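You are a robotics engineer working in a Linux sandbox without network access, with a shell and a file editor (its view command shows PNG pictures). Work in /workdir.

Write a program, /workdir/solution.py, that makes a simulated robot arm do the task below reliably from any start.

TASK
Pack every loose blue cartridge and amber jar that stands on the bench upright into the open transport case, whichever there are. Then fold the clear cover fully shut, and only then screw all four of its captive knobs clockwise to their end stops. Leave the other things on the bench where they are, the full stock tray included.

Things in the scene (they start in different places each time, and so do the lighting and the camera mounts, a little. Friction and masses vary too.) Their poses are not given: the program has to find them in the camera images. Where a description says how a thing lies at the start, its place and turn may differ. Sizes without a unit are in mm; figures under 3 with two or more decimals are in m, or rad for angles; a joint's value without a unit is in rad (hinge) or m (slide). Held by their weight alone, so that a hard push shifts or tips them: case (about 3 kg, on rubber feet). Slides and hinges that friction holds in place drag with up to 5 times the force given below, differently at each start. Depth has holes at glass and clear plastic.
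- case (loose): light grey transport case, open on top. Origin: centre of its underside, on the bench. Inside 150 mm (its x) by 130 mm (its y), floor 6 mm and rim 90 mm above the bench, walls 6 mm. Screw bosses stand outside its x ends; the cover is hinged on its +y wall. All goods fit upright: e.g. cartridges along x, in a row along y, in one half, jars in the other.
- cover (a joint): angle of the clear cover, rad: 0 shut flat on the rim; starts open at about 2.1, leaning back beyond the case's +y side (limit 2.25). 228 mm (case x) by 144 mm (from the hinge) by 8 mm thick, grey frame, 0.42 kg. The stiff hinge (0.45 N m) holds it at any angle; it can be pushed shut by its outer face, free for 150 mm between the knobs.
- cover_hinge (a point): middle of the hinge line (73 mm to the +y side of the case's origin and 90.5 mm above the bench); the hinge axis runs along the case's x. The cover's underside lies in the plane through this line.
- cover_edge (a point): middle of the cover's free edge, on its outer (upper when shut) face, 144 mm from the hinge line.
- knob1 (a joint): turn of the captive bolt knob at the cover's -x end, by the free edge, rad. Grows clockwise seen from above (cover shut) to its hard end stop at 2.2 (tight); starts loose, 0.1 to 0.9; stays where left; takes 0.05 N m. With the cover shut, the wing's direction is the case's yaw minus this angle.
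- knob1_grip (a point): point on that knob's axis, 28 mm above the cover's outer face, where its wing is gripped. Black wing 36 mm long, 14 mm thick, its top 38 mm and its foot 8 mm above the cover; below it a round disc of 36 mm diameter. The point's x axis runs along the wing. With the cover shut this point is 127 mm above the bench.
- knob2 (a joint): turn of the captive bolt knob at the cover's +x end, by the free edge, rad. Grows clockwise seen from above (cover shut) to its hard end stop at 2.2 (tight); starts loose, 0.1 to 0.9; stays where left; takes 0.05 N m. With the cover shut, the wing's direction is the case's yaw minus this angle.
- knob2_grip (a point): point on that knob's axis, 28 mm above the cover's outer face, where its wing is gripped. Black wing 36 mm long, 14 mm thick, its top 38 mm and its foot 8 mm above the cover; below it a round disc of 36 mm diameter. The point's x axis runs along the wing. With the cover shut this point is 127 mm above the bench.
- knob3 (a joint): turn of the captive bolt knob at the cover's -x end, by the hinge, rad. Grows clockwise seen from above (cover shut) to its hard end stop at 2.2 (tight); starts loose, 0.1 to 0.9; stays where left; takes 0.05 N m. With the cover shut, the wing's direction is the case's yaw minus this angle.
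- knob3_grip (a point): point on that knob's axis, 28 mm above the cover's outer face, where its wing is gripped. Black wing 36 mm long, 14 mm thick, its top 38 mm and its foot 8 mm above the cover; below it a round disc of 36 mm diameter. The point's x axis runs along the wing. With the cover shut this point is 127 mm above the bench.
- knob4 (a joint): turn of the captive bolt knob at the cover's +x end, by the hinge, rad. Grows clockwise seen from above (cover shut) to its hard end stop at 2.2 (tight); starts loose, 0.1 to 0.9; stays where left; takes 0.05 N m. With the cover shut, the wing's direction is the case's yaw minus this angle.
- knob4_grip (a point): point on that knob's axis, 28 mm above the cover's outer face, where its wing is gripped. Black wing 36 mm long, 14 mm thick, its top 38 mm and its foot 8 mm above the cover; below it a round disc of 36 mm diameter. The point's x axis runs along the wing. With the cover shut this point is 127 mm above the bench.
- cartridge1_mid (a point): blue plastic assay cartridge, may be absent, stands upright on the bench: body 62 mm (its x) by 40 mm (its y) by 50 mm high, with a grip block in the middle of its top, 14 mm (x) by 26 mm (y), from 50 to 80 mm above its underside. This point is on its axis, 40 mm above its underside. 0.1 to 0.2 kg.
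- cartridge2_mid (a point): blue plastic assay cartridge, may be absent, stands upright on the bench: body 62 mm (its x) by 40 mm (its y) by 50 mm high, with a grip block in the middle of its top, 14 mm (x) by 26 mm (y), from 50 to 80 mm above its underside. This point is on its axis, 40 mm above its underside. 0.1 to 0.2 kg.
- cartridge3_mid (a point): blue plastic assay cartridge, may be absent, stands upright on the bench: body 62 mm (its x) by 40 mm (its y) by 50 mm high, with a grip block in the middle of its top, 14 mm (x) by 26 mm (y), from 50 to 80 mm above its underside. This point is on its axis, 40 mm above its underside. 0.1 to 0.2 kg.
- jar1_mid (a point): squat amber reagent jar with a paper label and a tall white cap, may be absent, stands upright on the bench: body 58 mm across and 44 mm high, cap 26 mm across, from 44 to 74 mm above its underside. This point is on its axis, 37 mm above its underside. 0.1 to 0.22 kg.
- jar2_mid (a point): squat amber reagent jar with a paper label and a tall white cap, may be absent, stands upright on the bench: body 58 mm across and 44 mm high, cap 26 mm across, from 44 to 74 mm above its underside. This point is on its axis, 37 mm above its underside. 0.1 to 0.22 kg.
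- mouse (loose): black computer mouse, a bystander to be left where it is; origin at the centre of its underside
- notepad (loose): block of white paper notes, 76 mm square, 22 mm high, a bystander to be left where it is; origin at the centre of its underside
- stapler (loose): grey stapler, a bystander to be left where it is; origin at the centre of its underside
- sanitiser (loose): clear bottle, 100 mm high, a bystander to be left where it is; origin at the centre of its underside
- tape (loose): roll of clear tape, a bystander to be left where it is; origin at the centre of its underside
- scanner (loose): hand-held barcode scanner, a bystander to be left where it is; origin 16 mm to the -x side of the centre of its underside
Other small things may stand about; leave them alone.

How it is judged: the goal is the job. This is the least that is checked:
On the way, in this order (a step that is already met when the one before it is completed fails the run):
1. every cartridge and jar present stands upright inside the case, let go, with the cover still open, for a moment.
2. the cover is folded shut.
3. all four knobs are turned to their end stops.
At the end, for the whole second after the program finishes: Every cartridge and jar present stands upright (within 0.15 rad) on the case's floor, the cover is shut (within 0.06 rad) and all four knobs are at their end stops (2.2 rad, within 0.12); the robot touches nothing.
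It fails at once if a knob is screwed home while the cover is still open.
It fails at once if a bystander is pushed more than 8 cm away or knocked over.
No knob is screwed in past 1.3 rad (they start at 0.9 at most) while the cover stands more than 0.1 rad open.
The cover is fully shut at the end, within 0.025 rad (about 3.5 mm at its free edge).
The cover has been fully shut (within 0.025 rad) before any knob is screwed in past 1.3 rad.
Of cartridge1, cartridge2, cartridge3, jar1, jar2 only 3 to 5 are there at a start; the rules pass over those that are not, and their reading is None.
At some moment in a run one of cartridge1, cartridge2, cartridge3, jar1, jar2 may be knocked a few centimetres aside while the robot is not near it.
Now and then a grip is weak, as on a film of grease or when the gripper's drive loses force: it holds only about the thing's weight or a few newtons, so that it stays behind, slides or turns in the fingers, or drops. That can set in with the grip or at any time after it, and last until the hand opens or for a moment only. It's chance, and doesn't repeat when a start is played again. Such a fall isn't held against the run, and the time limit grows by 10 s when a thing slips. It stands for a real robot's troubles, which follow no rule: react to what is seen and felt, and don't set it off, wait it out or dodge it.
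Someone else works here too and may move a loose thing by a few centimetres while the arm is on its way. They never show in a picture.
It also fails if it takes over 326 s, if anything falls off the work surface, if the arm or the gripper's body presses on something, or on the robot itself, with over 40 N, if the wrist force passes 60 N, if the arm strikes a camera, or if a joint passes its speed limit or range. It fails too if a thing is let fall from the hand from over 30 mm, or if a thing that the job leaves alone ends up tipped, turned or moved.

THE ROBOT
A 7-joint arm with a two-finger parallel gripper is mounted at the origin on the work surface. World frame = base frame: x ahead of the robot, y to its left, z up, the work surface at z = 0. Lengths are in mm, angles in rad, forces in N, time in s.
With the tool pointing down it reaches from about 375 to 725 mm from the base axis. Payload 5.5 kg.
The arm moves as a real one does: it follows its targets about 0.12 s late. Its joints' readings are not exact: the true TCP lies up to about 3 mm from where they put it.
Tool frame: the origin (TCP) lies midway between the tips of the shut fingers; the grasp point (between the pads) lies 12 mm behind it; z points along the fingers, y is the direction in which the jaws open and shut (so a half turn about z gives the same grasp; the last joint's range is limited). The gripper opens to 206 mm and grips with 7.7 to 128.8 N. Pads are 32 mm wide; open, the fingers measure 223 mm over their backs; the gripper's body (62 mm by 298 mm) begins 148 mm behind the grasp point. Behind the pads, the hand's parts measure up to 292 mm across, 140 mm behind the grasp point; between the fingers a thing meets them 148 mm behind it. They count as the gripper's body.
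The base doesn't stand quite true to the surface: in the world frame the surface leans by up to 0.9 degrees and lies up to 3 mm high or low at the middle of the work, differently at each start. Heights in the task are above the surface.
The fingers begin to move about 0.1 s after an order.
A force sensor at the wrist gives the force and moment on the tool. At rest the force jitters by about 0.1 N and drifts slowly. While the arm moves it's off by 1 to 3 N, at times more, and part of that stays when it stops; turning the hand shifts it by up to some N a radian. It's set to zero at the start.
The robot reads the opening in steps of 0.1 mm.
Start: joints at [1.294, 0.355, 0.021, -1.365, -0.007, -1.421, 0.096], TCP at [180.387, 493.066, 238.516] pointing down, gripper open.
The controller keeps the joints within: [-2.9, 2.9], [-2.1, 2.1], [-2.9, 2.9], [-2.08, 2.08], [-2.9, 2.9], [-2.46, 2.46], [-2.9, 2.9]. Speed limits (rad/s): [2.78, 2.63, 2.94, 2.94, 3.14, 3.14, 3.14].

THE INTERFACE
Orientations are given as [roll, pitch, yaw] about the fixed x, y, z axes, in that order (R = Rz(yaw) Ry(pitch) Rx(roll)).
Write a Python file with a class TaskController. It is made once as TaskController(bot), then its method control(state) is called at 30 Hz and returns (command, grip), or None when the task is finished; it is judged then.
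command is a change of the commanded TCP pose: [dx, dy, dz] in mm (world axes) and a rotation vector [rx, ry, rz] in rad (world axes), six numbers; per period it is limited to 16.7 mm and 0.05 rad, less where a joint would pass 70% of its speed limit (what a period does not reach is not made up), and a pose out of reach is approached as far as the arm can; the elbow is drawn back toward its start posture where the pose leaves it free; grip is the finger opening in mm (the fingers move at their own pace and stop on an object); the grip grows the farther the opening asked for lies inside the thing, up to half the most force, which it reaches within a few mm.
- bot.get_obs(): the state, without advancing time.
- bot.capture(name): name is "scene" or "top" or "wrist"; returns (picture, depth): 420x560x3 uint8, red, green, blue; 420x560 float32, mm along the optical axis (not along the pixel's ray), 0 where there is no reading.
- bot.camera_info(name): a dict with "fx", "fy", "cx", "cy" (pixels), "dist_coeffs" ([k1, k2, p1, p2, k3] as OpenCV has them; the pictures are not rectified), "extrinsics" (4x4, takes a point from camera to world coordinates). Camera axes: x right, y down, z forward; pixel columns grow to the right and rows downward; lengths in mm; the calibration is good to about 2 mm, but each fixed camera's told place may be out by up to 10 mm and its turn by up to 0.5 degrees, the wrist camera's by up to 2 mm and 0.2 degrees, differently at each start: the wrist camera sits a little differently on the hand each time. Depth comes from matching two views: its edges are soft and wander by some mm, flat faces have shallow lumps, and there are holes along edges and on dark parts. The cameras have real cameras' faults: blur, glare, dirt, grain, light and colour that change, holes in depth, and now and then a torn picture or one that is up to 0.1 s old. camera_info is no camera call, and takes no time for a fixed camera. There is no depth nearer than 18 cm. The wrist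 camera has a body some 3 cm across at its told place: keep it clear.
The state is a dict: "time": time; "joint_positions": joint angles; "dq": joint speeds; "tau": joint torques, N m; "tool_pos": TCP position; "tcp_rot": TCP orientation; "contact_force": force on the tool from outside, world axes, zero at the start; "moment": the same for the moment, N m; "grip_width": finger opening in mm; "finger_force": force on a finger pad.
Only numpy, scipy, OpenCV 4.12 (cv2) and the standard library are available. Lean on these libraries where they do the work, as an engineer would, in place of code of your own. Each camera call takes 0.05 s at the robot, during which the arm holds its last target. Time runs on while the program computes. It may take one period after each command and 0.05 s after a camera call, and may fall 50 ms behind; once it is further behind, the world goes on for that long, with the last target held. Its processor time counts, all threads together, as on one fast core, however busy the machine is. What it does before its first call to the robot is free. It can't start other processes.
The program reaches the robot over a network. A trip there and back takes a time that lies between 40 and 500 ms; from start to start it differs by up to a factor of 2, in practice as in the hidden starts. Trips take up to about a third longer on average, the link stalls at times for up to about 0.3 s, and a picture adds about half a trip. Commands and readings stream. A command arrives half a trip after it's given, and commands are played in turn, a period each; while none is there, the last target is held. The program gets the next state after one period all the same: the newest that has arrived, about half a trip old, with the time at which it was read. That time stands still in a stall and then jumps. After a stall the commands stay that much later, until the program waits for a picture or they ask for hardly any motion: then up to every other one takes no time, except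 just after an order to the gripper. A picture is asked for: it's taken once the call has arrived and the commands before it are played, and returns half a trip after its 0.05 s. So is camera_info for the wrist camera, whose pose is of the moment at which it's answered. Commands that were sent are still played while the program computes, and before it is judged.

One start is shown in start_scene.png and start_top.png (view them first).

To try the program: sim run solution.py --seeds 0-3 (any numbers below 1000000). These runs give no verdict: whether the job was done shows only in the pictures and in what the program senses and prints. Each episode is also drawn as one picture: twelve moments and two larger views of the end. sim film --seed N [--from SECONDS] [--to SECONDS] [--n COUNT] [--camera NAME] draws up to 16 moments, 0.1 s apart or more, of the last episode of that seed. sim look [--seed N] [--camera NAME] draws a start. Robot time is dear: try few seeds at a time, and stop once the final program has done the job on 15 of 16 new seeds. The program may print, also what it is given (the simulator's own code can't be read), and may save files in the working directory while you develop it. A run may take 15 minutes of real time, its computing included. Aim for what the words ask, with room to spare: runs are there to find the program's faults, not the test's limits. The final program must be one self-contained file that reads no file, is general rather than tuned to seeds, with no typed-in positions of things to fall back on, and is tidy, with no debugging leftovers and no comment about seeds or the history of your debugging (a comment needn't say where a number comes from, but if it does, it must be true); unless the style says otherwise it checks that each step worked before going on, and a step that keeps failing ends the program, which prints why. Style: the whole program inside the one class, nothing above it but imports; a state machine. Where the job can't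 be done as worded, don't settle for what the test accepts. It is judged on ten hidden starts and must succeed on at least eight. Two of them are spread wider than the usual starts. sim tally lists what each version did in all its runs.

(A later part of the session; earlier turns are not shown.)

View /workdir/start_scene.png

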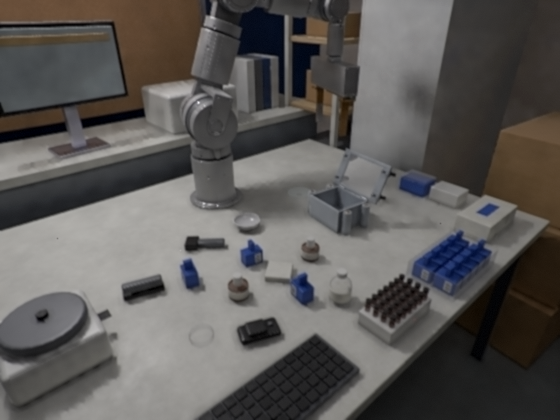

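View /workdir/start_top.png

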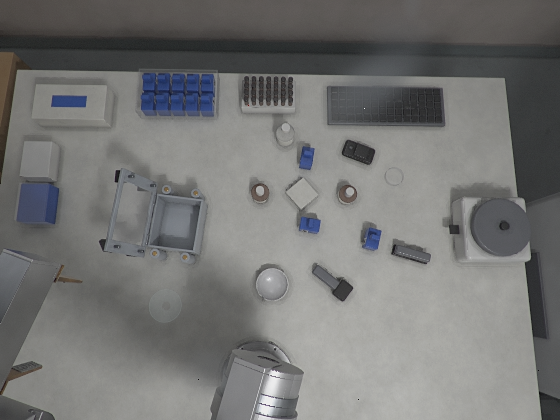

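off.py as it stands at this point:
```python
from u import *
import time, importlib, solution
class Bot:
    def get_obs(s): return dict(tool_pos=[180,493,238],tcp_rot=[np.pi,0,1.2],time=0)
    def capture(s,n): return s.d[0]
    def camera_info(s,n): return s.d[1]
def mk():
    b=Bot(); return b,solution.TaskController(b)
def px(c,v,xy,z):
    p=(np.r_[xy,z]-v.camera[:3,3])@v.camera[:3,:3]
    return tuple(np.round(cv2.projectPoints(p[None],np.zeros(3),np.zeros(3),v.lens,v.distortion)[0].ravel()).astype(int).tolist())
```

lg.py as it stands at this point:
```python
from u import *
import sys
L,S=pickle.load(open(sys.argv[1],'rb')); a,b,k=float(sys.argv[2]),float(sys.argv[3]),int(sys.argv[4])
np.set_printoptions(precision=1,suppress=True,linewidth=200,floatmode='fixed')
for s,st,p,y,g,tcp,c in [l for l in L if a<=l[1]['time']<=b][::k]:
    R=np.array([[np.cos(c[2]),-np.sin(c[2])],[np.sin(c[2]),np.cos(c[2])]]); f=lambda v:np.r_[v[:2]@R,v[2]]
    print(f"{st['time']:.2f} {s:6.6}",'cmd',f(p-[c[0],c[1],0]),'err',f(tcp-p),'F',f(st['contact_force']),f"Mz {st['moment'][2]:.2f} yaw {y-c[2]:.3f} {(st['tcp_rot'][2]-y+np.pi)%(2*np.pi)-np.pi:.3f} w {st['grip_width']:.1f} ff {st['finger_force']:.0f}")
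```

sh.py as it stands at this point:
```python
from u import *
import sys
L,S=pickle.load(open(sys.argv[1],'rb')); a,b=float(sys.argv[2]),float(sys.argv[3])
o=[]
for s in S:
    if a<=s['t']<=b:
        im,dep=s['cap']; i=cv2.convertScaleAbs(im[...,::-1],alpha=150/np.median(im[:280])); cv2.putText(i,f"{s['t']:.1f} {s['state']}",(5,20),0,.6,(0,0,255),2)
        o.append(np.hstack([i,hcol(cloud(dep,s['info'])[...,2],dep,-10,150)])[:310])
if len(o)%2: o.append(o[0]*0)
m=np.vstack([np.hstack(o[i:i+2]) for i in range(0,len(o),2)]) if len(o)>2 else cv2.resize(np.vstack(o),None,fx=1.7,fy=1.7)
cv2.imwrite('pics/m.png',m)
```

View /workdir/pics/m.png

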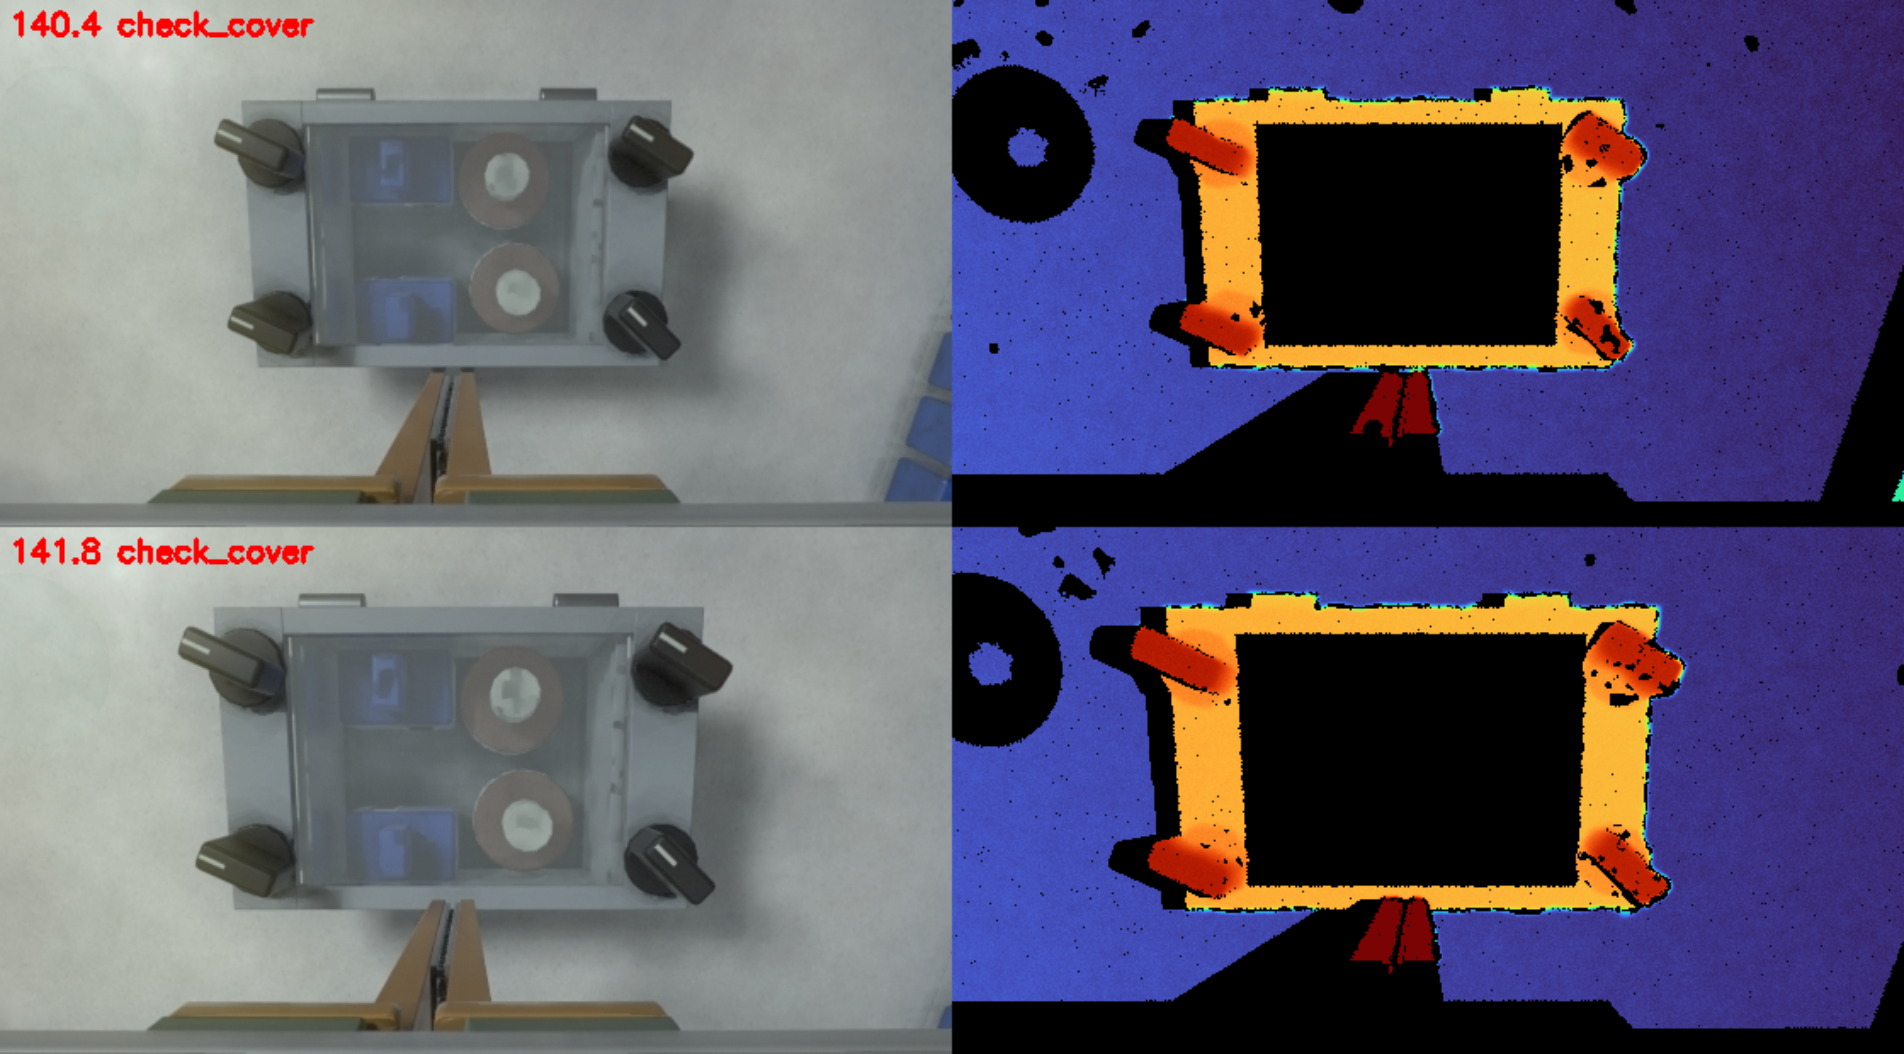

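```bash
cd /workdir; cat >> off.py <<'E'
def replay(s):
    b,c=mk(); b.d=(s['cap'],s['info']); c.pos=s['pos']; c.yaw=s['yaw']; c.case=s['case']; c.camera_shift=s['shift']
    return c,c._view(s['name'])
def rect(c,v,s,pose,z,hx,hy,k=4):
    y,x=np.mgrid[hy:-hy:-1/k,-hx:hx:1/k]; xy=pose[:2]+np.dstack([x,y])@c._turn(pose[2]).T
    p=(np.dstack([xy,x*0+z]).reshape(-1,3)-v.camera[:3,3])@v.camera[:3,:3]
    uv=cv2.projectPoints(p,np.zeros(3),np.zeros(3),v.lens,v.distortion)[0].reshape(x.shape+(2,)).astype(np.float32)
    im=s['cap'][0]
    return cv2.convertScaleAbs(cv2.remap(im[...,::-1].copy(),uv,None,cv2.INTER_CUBIC),alpha=190/np.median(im[:280]))
def draw(im,c,item,ref,hx,hy,k=4):
    f=lambda q:np.round(np.c_[(q[:,0]+hx)*k,(hy-q[:,1])*k]).astype(np.int32)
    h=np.array(c.GOODS[item.kind].half)
    q=c._circle(29)[0] if item.kind=='jar' else h*[[1,1],[1,-1],[-1,-1],[-1,1]]
    cv2.polylines(im,[f((item.pose[:2]+q@c._turn(item.pose[2]).T-ref[:2])@c._turn(ref[2]))],True,(0,255,0))
E
cat > a5.py <<'E'
from off import *
L,S=pickle.load(open(glob.glob('data/run_19989*')[0],'rb'))
o=[]
for s in S:
    c,v=replay(s)
    if s['name']=='top':
        if s['state']=='recheck': print(c._find_leads(v),c.case); top=s['cap'][0][...,::-1]
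        continue
    if 39<s['t']<63 or 100<s['t']<116:
        G=c._find_goods(v)
        print(s['t'],s['state'],s['pos'],[(g.kind,g.pose,g.rough-g.pose[:2],g.seen) for g in G])
        ref=c._find_open_case(v) if s['state']!='pick' else min(G,key=lambda g:np.linalg.norm(g.pose[:2]-s['pos'][:2])).pose
        im=rect(c,v,s,ref,56 if s['state']!='pick' else 50,85,80)
        for g in G: draw(im,c,g,ref,85,80)
        o.append(im)
o.append(cv2.resize(top,(680,640)))
o+=[o[0]*0]*(-len(o)%3)
cv2.imwrite('pics/m.png',np.vstack([np.hstack(o[i:i+3]) for i in range(0,len(o),3)]))
E
python3 a5.py; python3 lg.py data/run_19989* 40 44 4
```

View /workdir/pics/m.png

```text
40.9667 pick [ 533.117 -318.779  135.   ] [('cartridge', array([ 524.733, -284.725,    3.53 ]), array([-0.02 , -0.627]), np.float64(1.0))]
53.7083 carry [444.744 284.585 174.332] [('jar', array([501.948, 323.488,   0.   ]), array([-0.543,  1.059]), np.float64(0.7222222222222222))]
105.2167 carry [454.94  238.008 174.187] [('cartridge', array([438.461, 315.158,   3.365]), array([-0.197,  1.02 ]), np.float64(0.6666666666666666)), ('jar', array([502.028, 323.706,   0.   ]), array([-1.096, -0.176]), np.float64(0.7222222222222222)), ('jar', array([523.836, 259.663,   0.   ]), array([-1.162,  0.66 ]), np.float64(0.6944444444444444))]
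115.0583 inspect [497.463 215.301 171.864] [('cartridge', array([438.25 , 314.321,   3.385]), array([-0.523,  1.392]), np.float64(0.5625)), ('cartridge', array([457.948, 232.439,   3.371]), array([-0.11 , -0.748]), np.float64(0.7083333333333334)), ('jar', array([501.195, 323.785,   0.   ]), array([ 0.113, -0.409]), np.float64(0.7222222222222222)), ('jar', array([522.97 , 259.748,   0.   ]), array([-0.373,  0.351]), np.float64(0.7222222222222222))]
[] [481.829 282.853   0.222]
[array([452.501, 603.585])] [481.829 282.853   0.222]
[] [481.977 282.651   0.222]
[] [481.977 282.651   0.222]
40.00 pick   cmd [ -82.5 -598.0  135.0] err [0.6 0.9 1.1] F [ 1.3  1.4 -0.5] Mz -0.03 yaw 1.570 0.001 w 30.0 ff 0
40.13 pick   cmd [ -82.5 -598.0  135.0] err [1.5 1.5 0.9] F [1.5 1.4 0.1] Mz -0.01 yaw 1.570 0.005 w 30.0 ff 0
40.27 pick   cmd [ -82.5 -598.0  135.0] err [1.3 0.8 0.7] F [ 1.3  1.2 -0.2] Mz -0.01 yaw 1.570 0.003 w 30.0 ff 0
40.40 pick   cmd [ -82.5 -598.0  135.0] err [ 1.0 -0.2  0.5] F [1.2 1.1 0.4] Mz -0.01 yaw 1.570 0.001 w 30.0 ff 0
40.53 pick   cmd [ -82.5 -598.0  135.0] err [ 0.2 -0.2 -0.3] F [ 1.2  1.4 -0.2] Mz -0.01 yaw 1.570 0.000 w 30.0 ff 0
40.67 pick   cmd [ -82.5 -598.0  135.0] err [-0.3  0.2 -0.2] F [ 1.3  1.2 -0.1] Mz -0.03 yaw 1.570 0.000 w 30.0 ff 0
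40.80 pick   cmd [ -82.5 -598.0  135.0] err [-0.2  0.0  0.6] F [ 1.5  1.3 -0.0] Mz -0.02 yaw 1.570 0.000 w 30.0 ff 0
40.93 pick   cmd [ -82.5 -598.0  135.0] err [-0.2  0.0  1.0] F [ 1.5  1.2 -0.0] Mz -0.01 yaw 1.570 0.000 w 30.0 ff 0
41.24 pick   cmd [ -83.1 -594.5  136.9] err [-0.3 -2.9  2.6] F [ 1.6  1.2 -0.3] Mz -0.03 yaw 1.585 -0.015 w 30.0 ff 0
41.38 pick   cmd [ -83.1 -580.3  129.3] err [ -0.6 -16.4   9.9] F [2.2 0.1 1.4] Mz -0.02 yaw 1.654 -0.080 w 31.6 ff 0
41.51 pick   cmd [ -83.2 -566.1  121.7] err [ -2.3 -24.4  12.6] F [ 2.0 -1.2  0.8] Mz -0.03 yaw 1.722 -0.106 w 32.0 ff 0
41.64 pick   cmd [ -83.2 -563.0  120.0] err [ -5.6 -10.3   4.9] F [ 1.1  2.1 -1.9] Mz -0.02 yaw 1.737 -0.051 w 32.0 ff 0
41.77 pick   cmd [ -83.2 -563.0  120.0] err [-5.7  1.0  0.2] F [ 1.2  3.3 -0.6] Mz -0.03 yaw 1.737 -0.010 w 32.0 ff 0
41.91 pick   cmd [ -83.2 -563.0  120.0] err [-2.8  0.4  0.9] F [1.4 1.6 0.3] Mz -0.03 yaw 1.737 -0.003 w 32.0 ff 0
42.04 pick   cmd [ -83.2 -563.0  120.0] err [-1.2 -0.9  2.0] F [1.7 2.0 0.3] Mz -0.03 yaw 1.737 -0.002 w 32.0 ff 0
42.17 pick   cmd [ -83.2 -563.0  120.0] err [-0.3 -1.0  2.2] F [1.4 1.4 0.2] Mz -0.03 yaw 1.737 -0.002 w 32.0 ff 0
42.31 pick   cmd [ -83.2 -563.0  120.0] err [ 1.2 -0.3  1.8] F [2.0 1.4 0.5] Mz -0.04 yaw 1.737 0.001 w 32.0 ff 0
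42.44 pick   cmd [ -83.2 -563.0  120.0] err [1.6 0.2 0.4] F [1.3 1.5 0.1] Mz -0.01 yaw 1.737 0.002 w 32.0 ff 0
42.58 pick   cmd [ -83.2 -563.0  120.0] err [ 1.6  0.3 -0.7] F [ 1.7  1.7 -0.1] Mz -0.03 yaw 1.737 0.002 w 32.0 ff 0
42.71 pick   cmd [ -83.2 -563.0  120.0] err [ 1.6  0.3 -0.8] F [ 1.4  1.7 -0.2] Mz -0.02 yaw 1.737 0.002 w 32.0 ff 0
42.84 pick   cmd [ -83.2 -563.0  120.0] err [ 1.0  0.7 -1.2] F [ 1.4  1.5 -0.2] Mz -0.01 yaw 1.737 0.002 w 32.0 ff 0
42.98 pick   cmd [ -83.2 -563.0  120.0] err [-0.1  1.5 -2.0] F [ 1.5  1.7 -0.0] Mz -0.02 yaw 1.737 0.003 w 32.0 ff 0
43.11 pick   cmd [ -83.2 -563.0  120.0] err [-0.4  1.5 -2.1] F [ 1.3  2.0 -0.2] Mz -0.04 yaw 1.737 0.002 w 32.0 ff 0
43.24 pick   cmd [ -83.2 -563.0  120.0] err [-1.3  0.5 -2.2] F [ 1.2  1.7 -0.2] Mz -0.02 yaw 1.737 0.000 w 32.0 ff 0
43.38 pick   cmd [ -83.2 -563.0  120.0] err [-2.0 -0.6 -1.5] F [1.3 1.3 0.1] Mz -0.01 yaw 1.737 -0.002 w 32.0 ff 0
43.51 pick   cmd [ -83.2 -563.0  120.0] err [-2.1 -0.8  0.1] F [1.6 1.9 0.1] Mz -0.02 yaw 1.737 -0.002 w 32.0 ff 0
43.64 pick   cmd [ -83.2 -563.0  120.0] err [-0.9 -0.8  1.6] F [ 1.8  1.4 -0.0] Mz -0.02 yaw 1.737 -0.001 w 32.0 ff 0
43.77 pick   cmd [ -83.2 -563.0  120.0] err [ 0.3 -1.1  2.2] F [ 1.8  1.3 -0.2] Mz -0.02 yaw 1.737 -0.002 w 32.0 ff 0
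43.91 pick   cmd [ -83.2 -563.0  120.0] err [ 0.4 -1.0  2.2] F [ 1.7  1.2 -0.3] Mz -0.02 yaw 1.737 -0.003 w 32.0 ff 0
```

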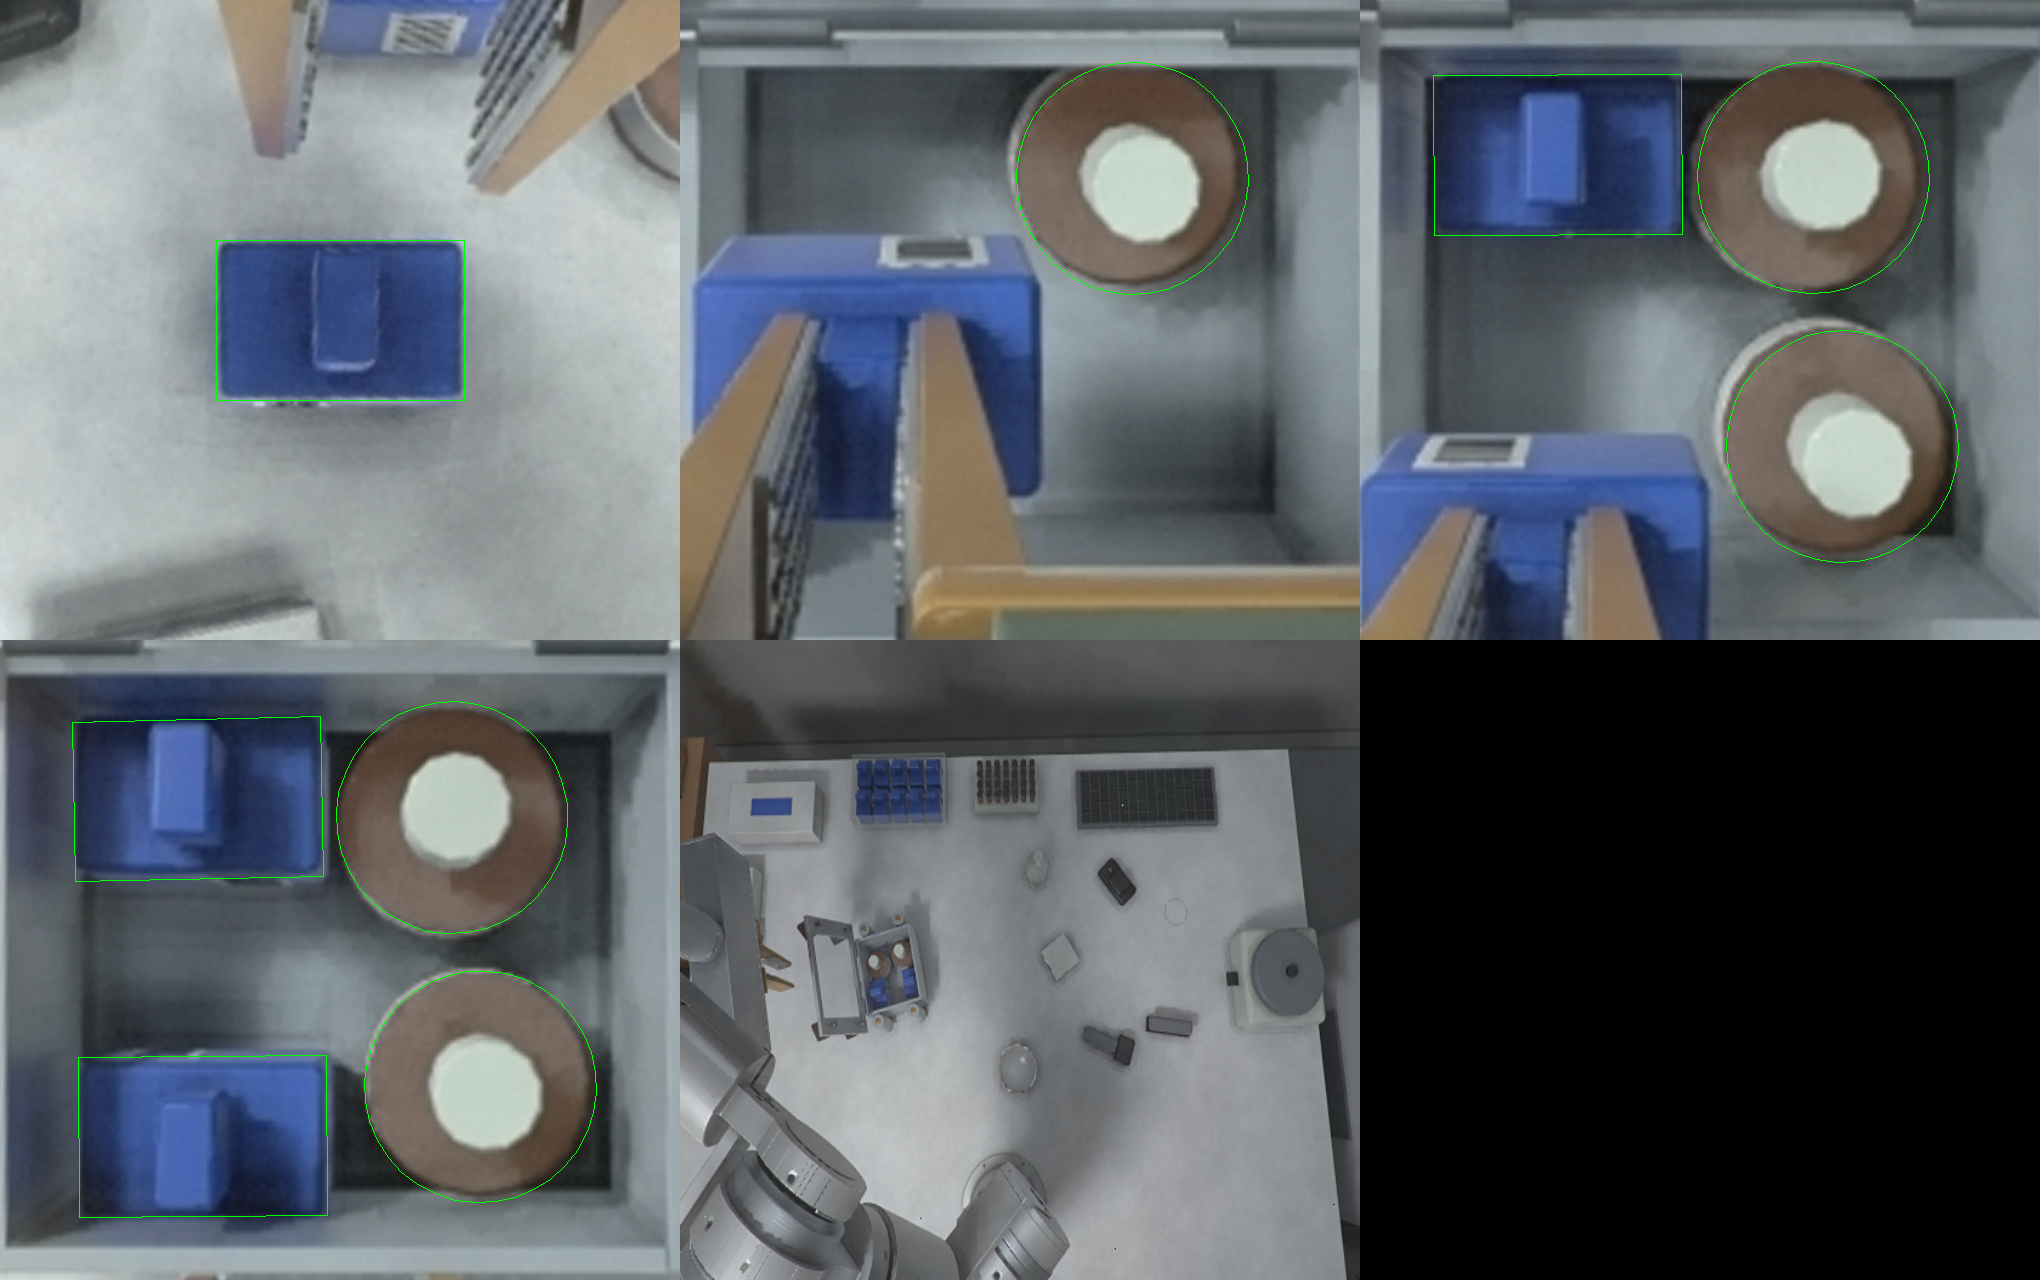

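```bash
cd /workdir; cat > a6.py <<'E'
from off import *
L,S=pickle.load(open(glob.glob('data/run_19989*')[0],'rb'))
t=np.array([l[1]['time'] for l in L]); d=np.round(np.diff(t)*30,1); print(np.unique(d,return_counts=True))
o=[]
for s in S:
    if s['state']=='carry':
        c,v=replay(s); im,dep=s['cap']
        o.append(np.vstack([cv2.resize(x[130:310,170:370],None,fx=2.4,fy=2.4) for x in (cv2.convertScaleAbs(im[...,::-1],alpha=1.6),hcol(v.height-s['pos'][2],dep,-70,40))]))
cv2.imwrite('pics/m.png',np.hstack(o))
E
python3 a6.py
```

View /workdir/pics/m.png

```text
(array([ 1. ,  6. ,  6.2,  6.3,  7.5,  7.7,  8.2,  8.3,  8.5,  9.5, 11.2, 16.7]), array([4090,    5,    2,    3,    1,    2,    2,    2,    1,    1,    1,    1]))
```

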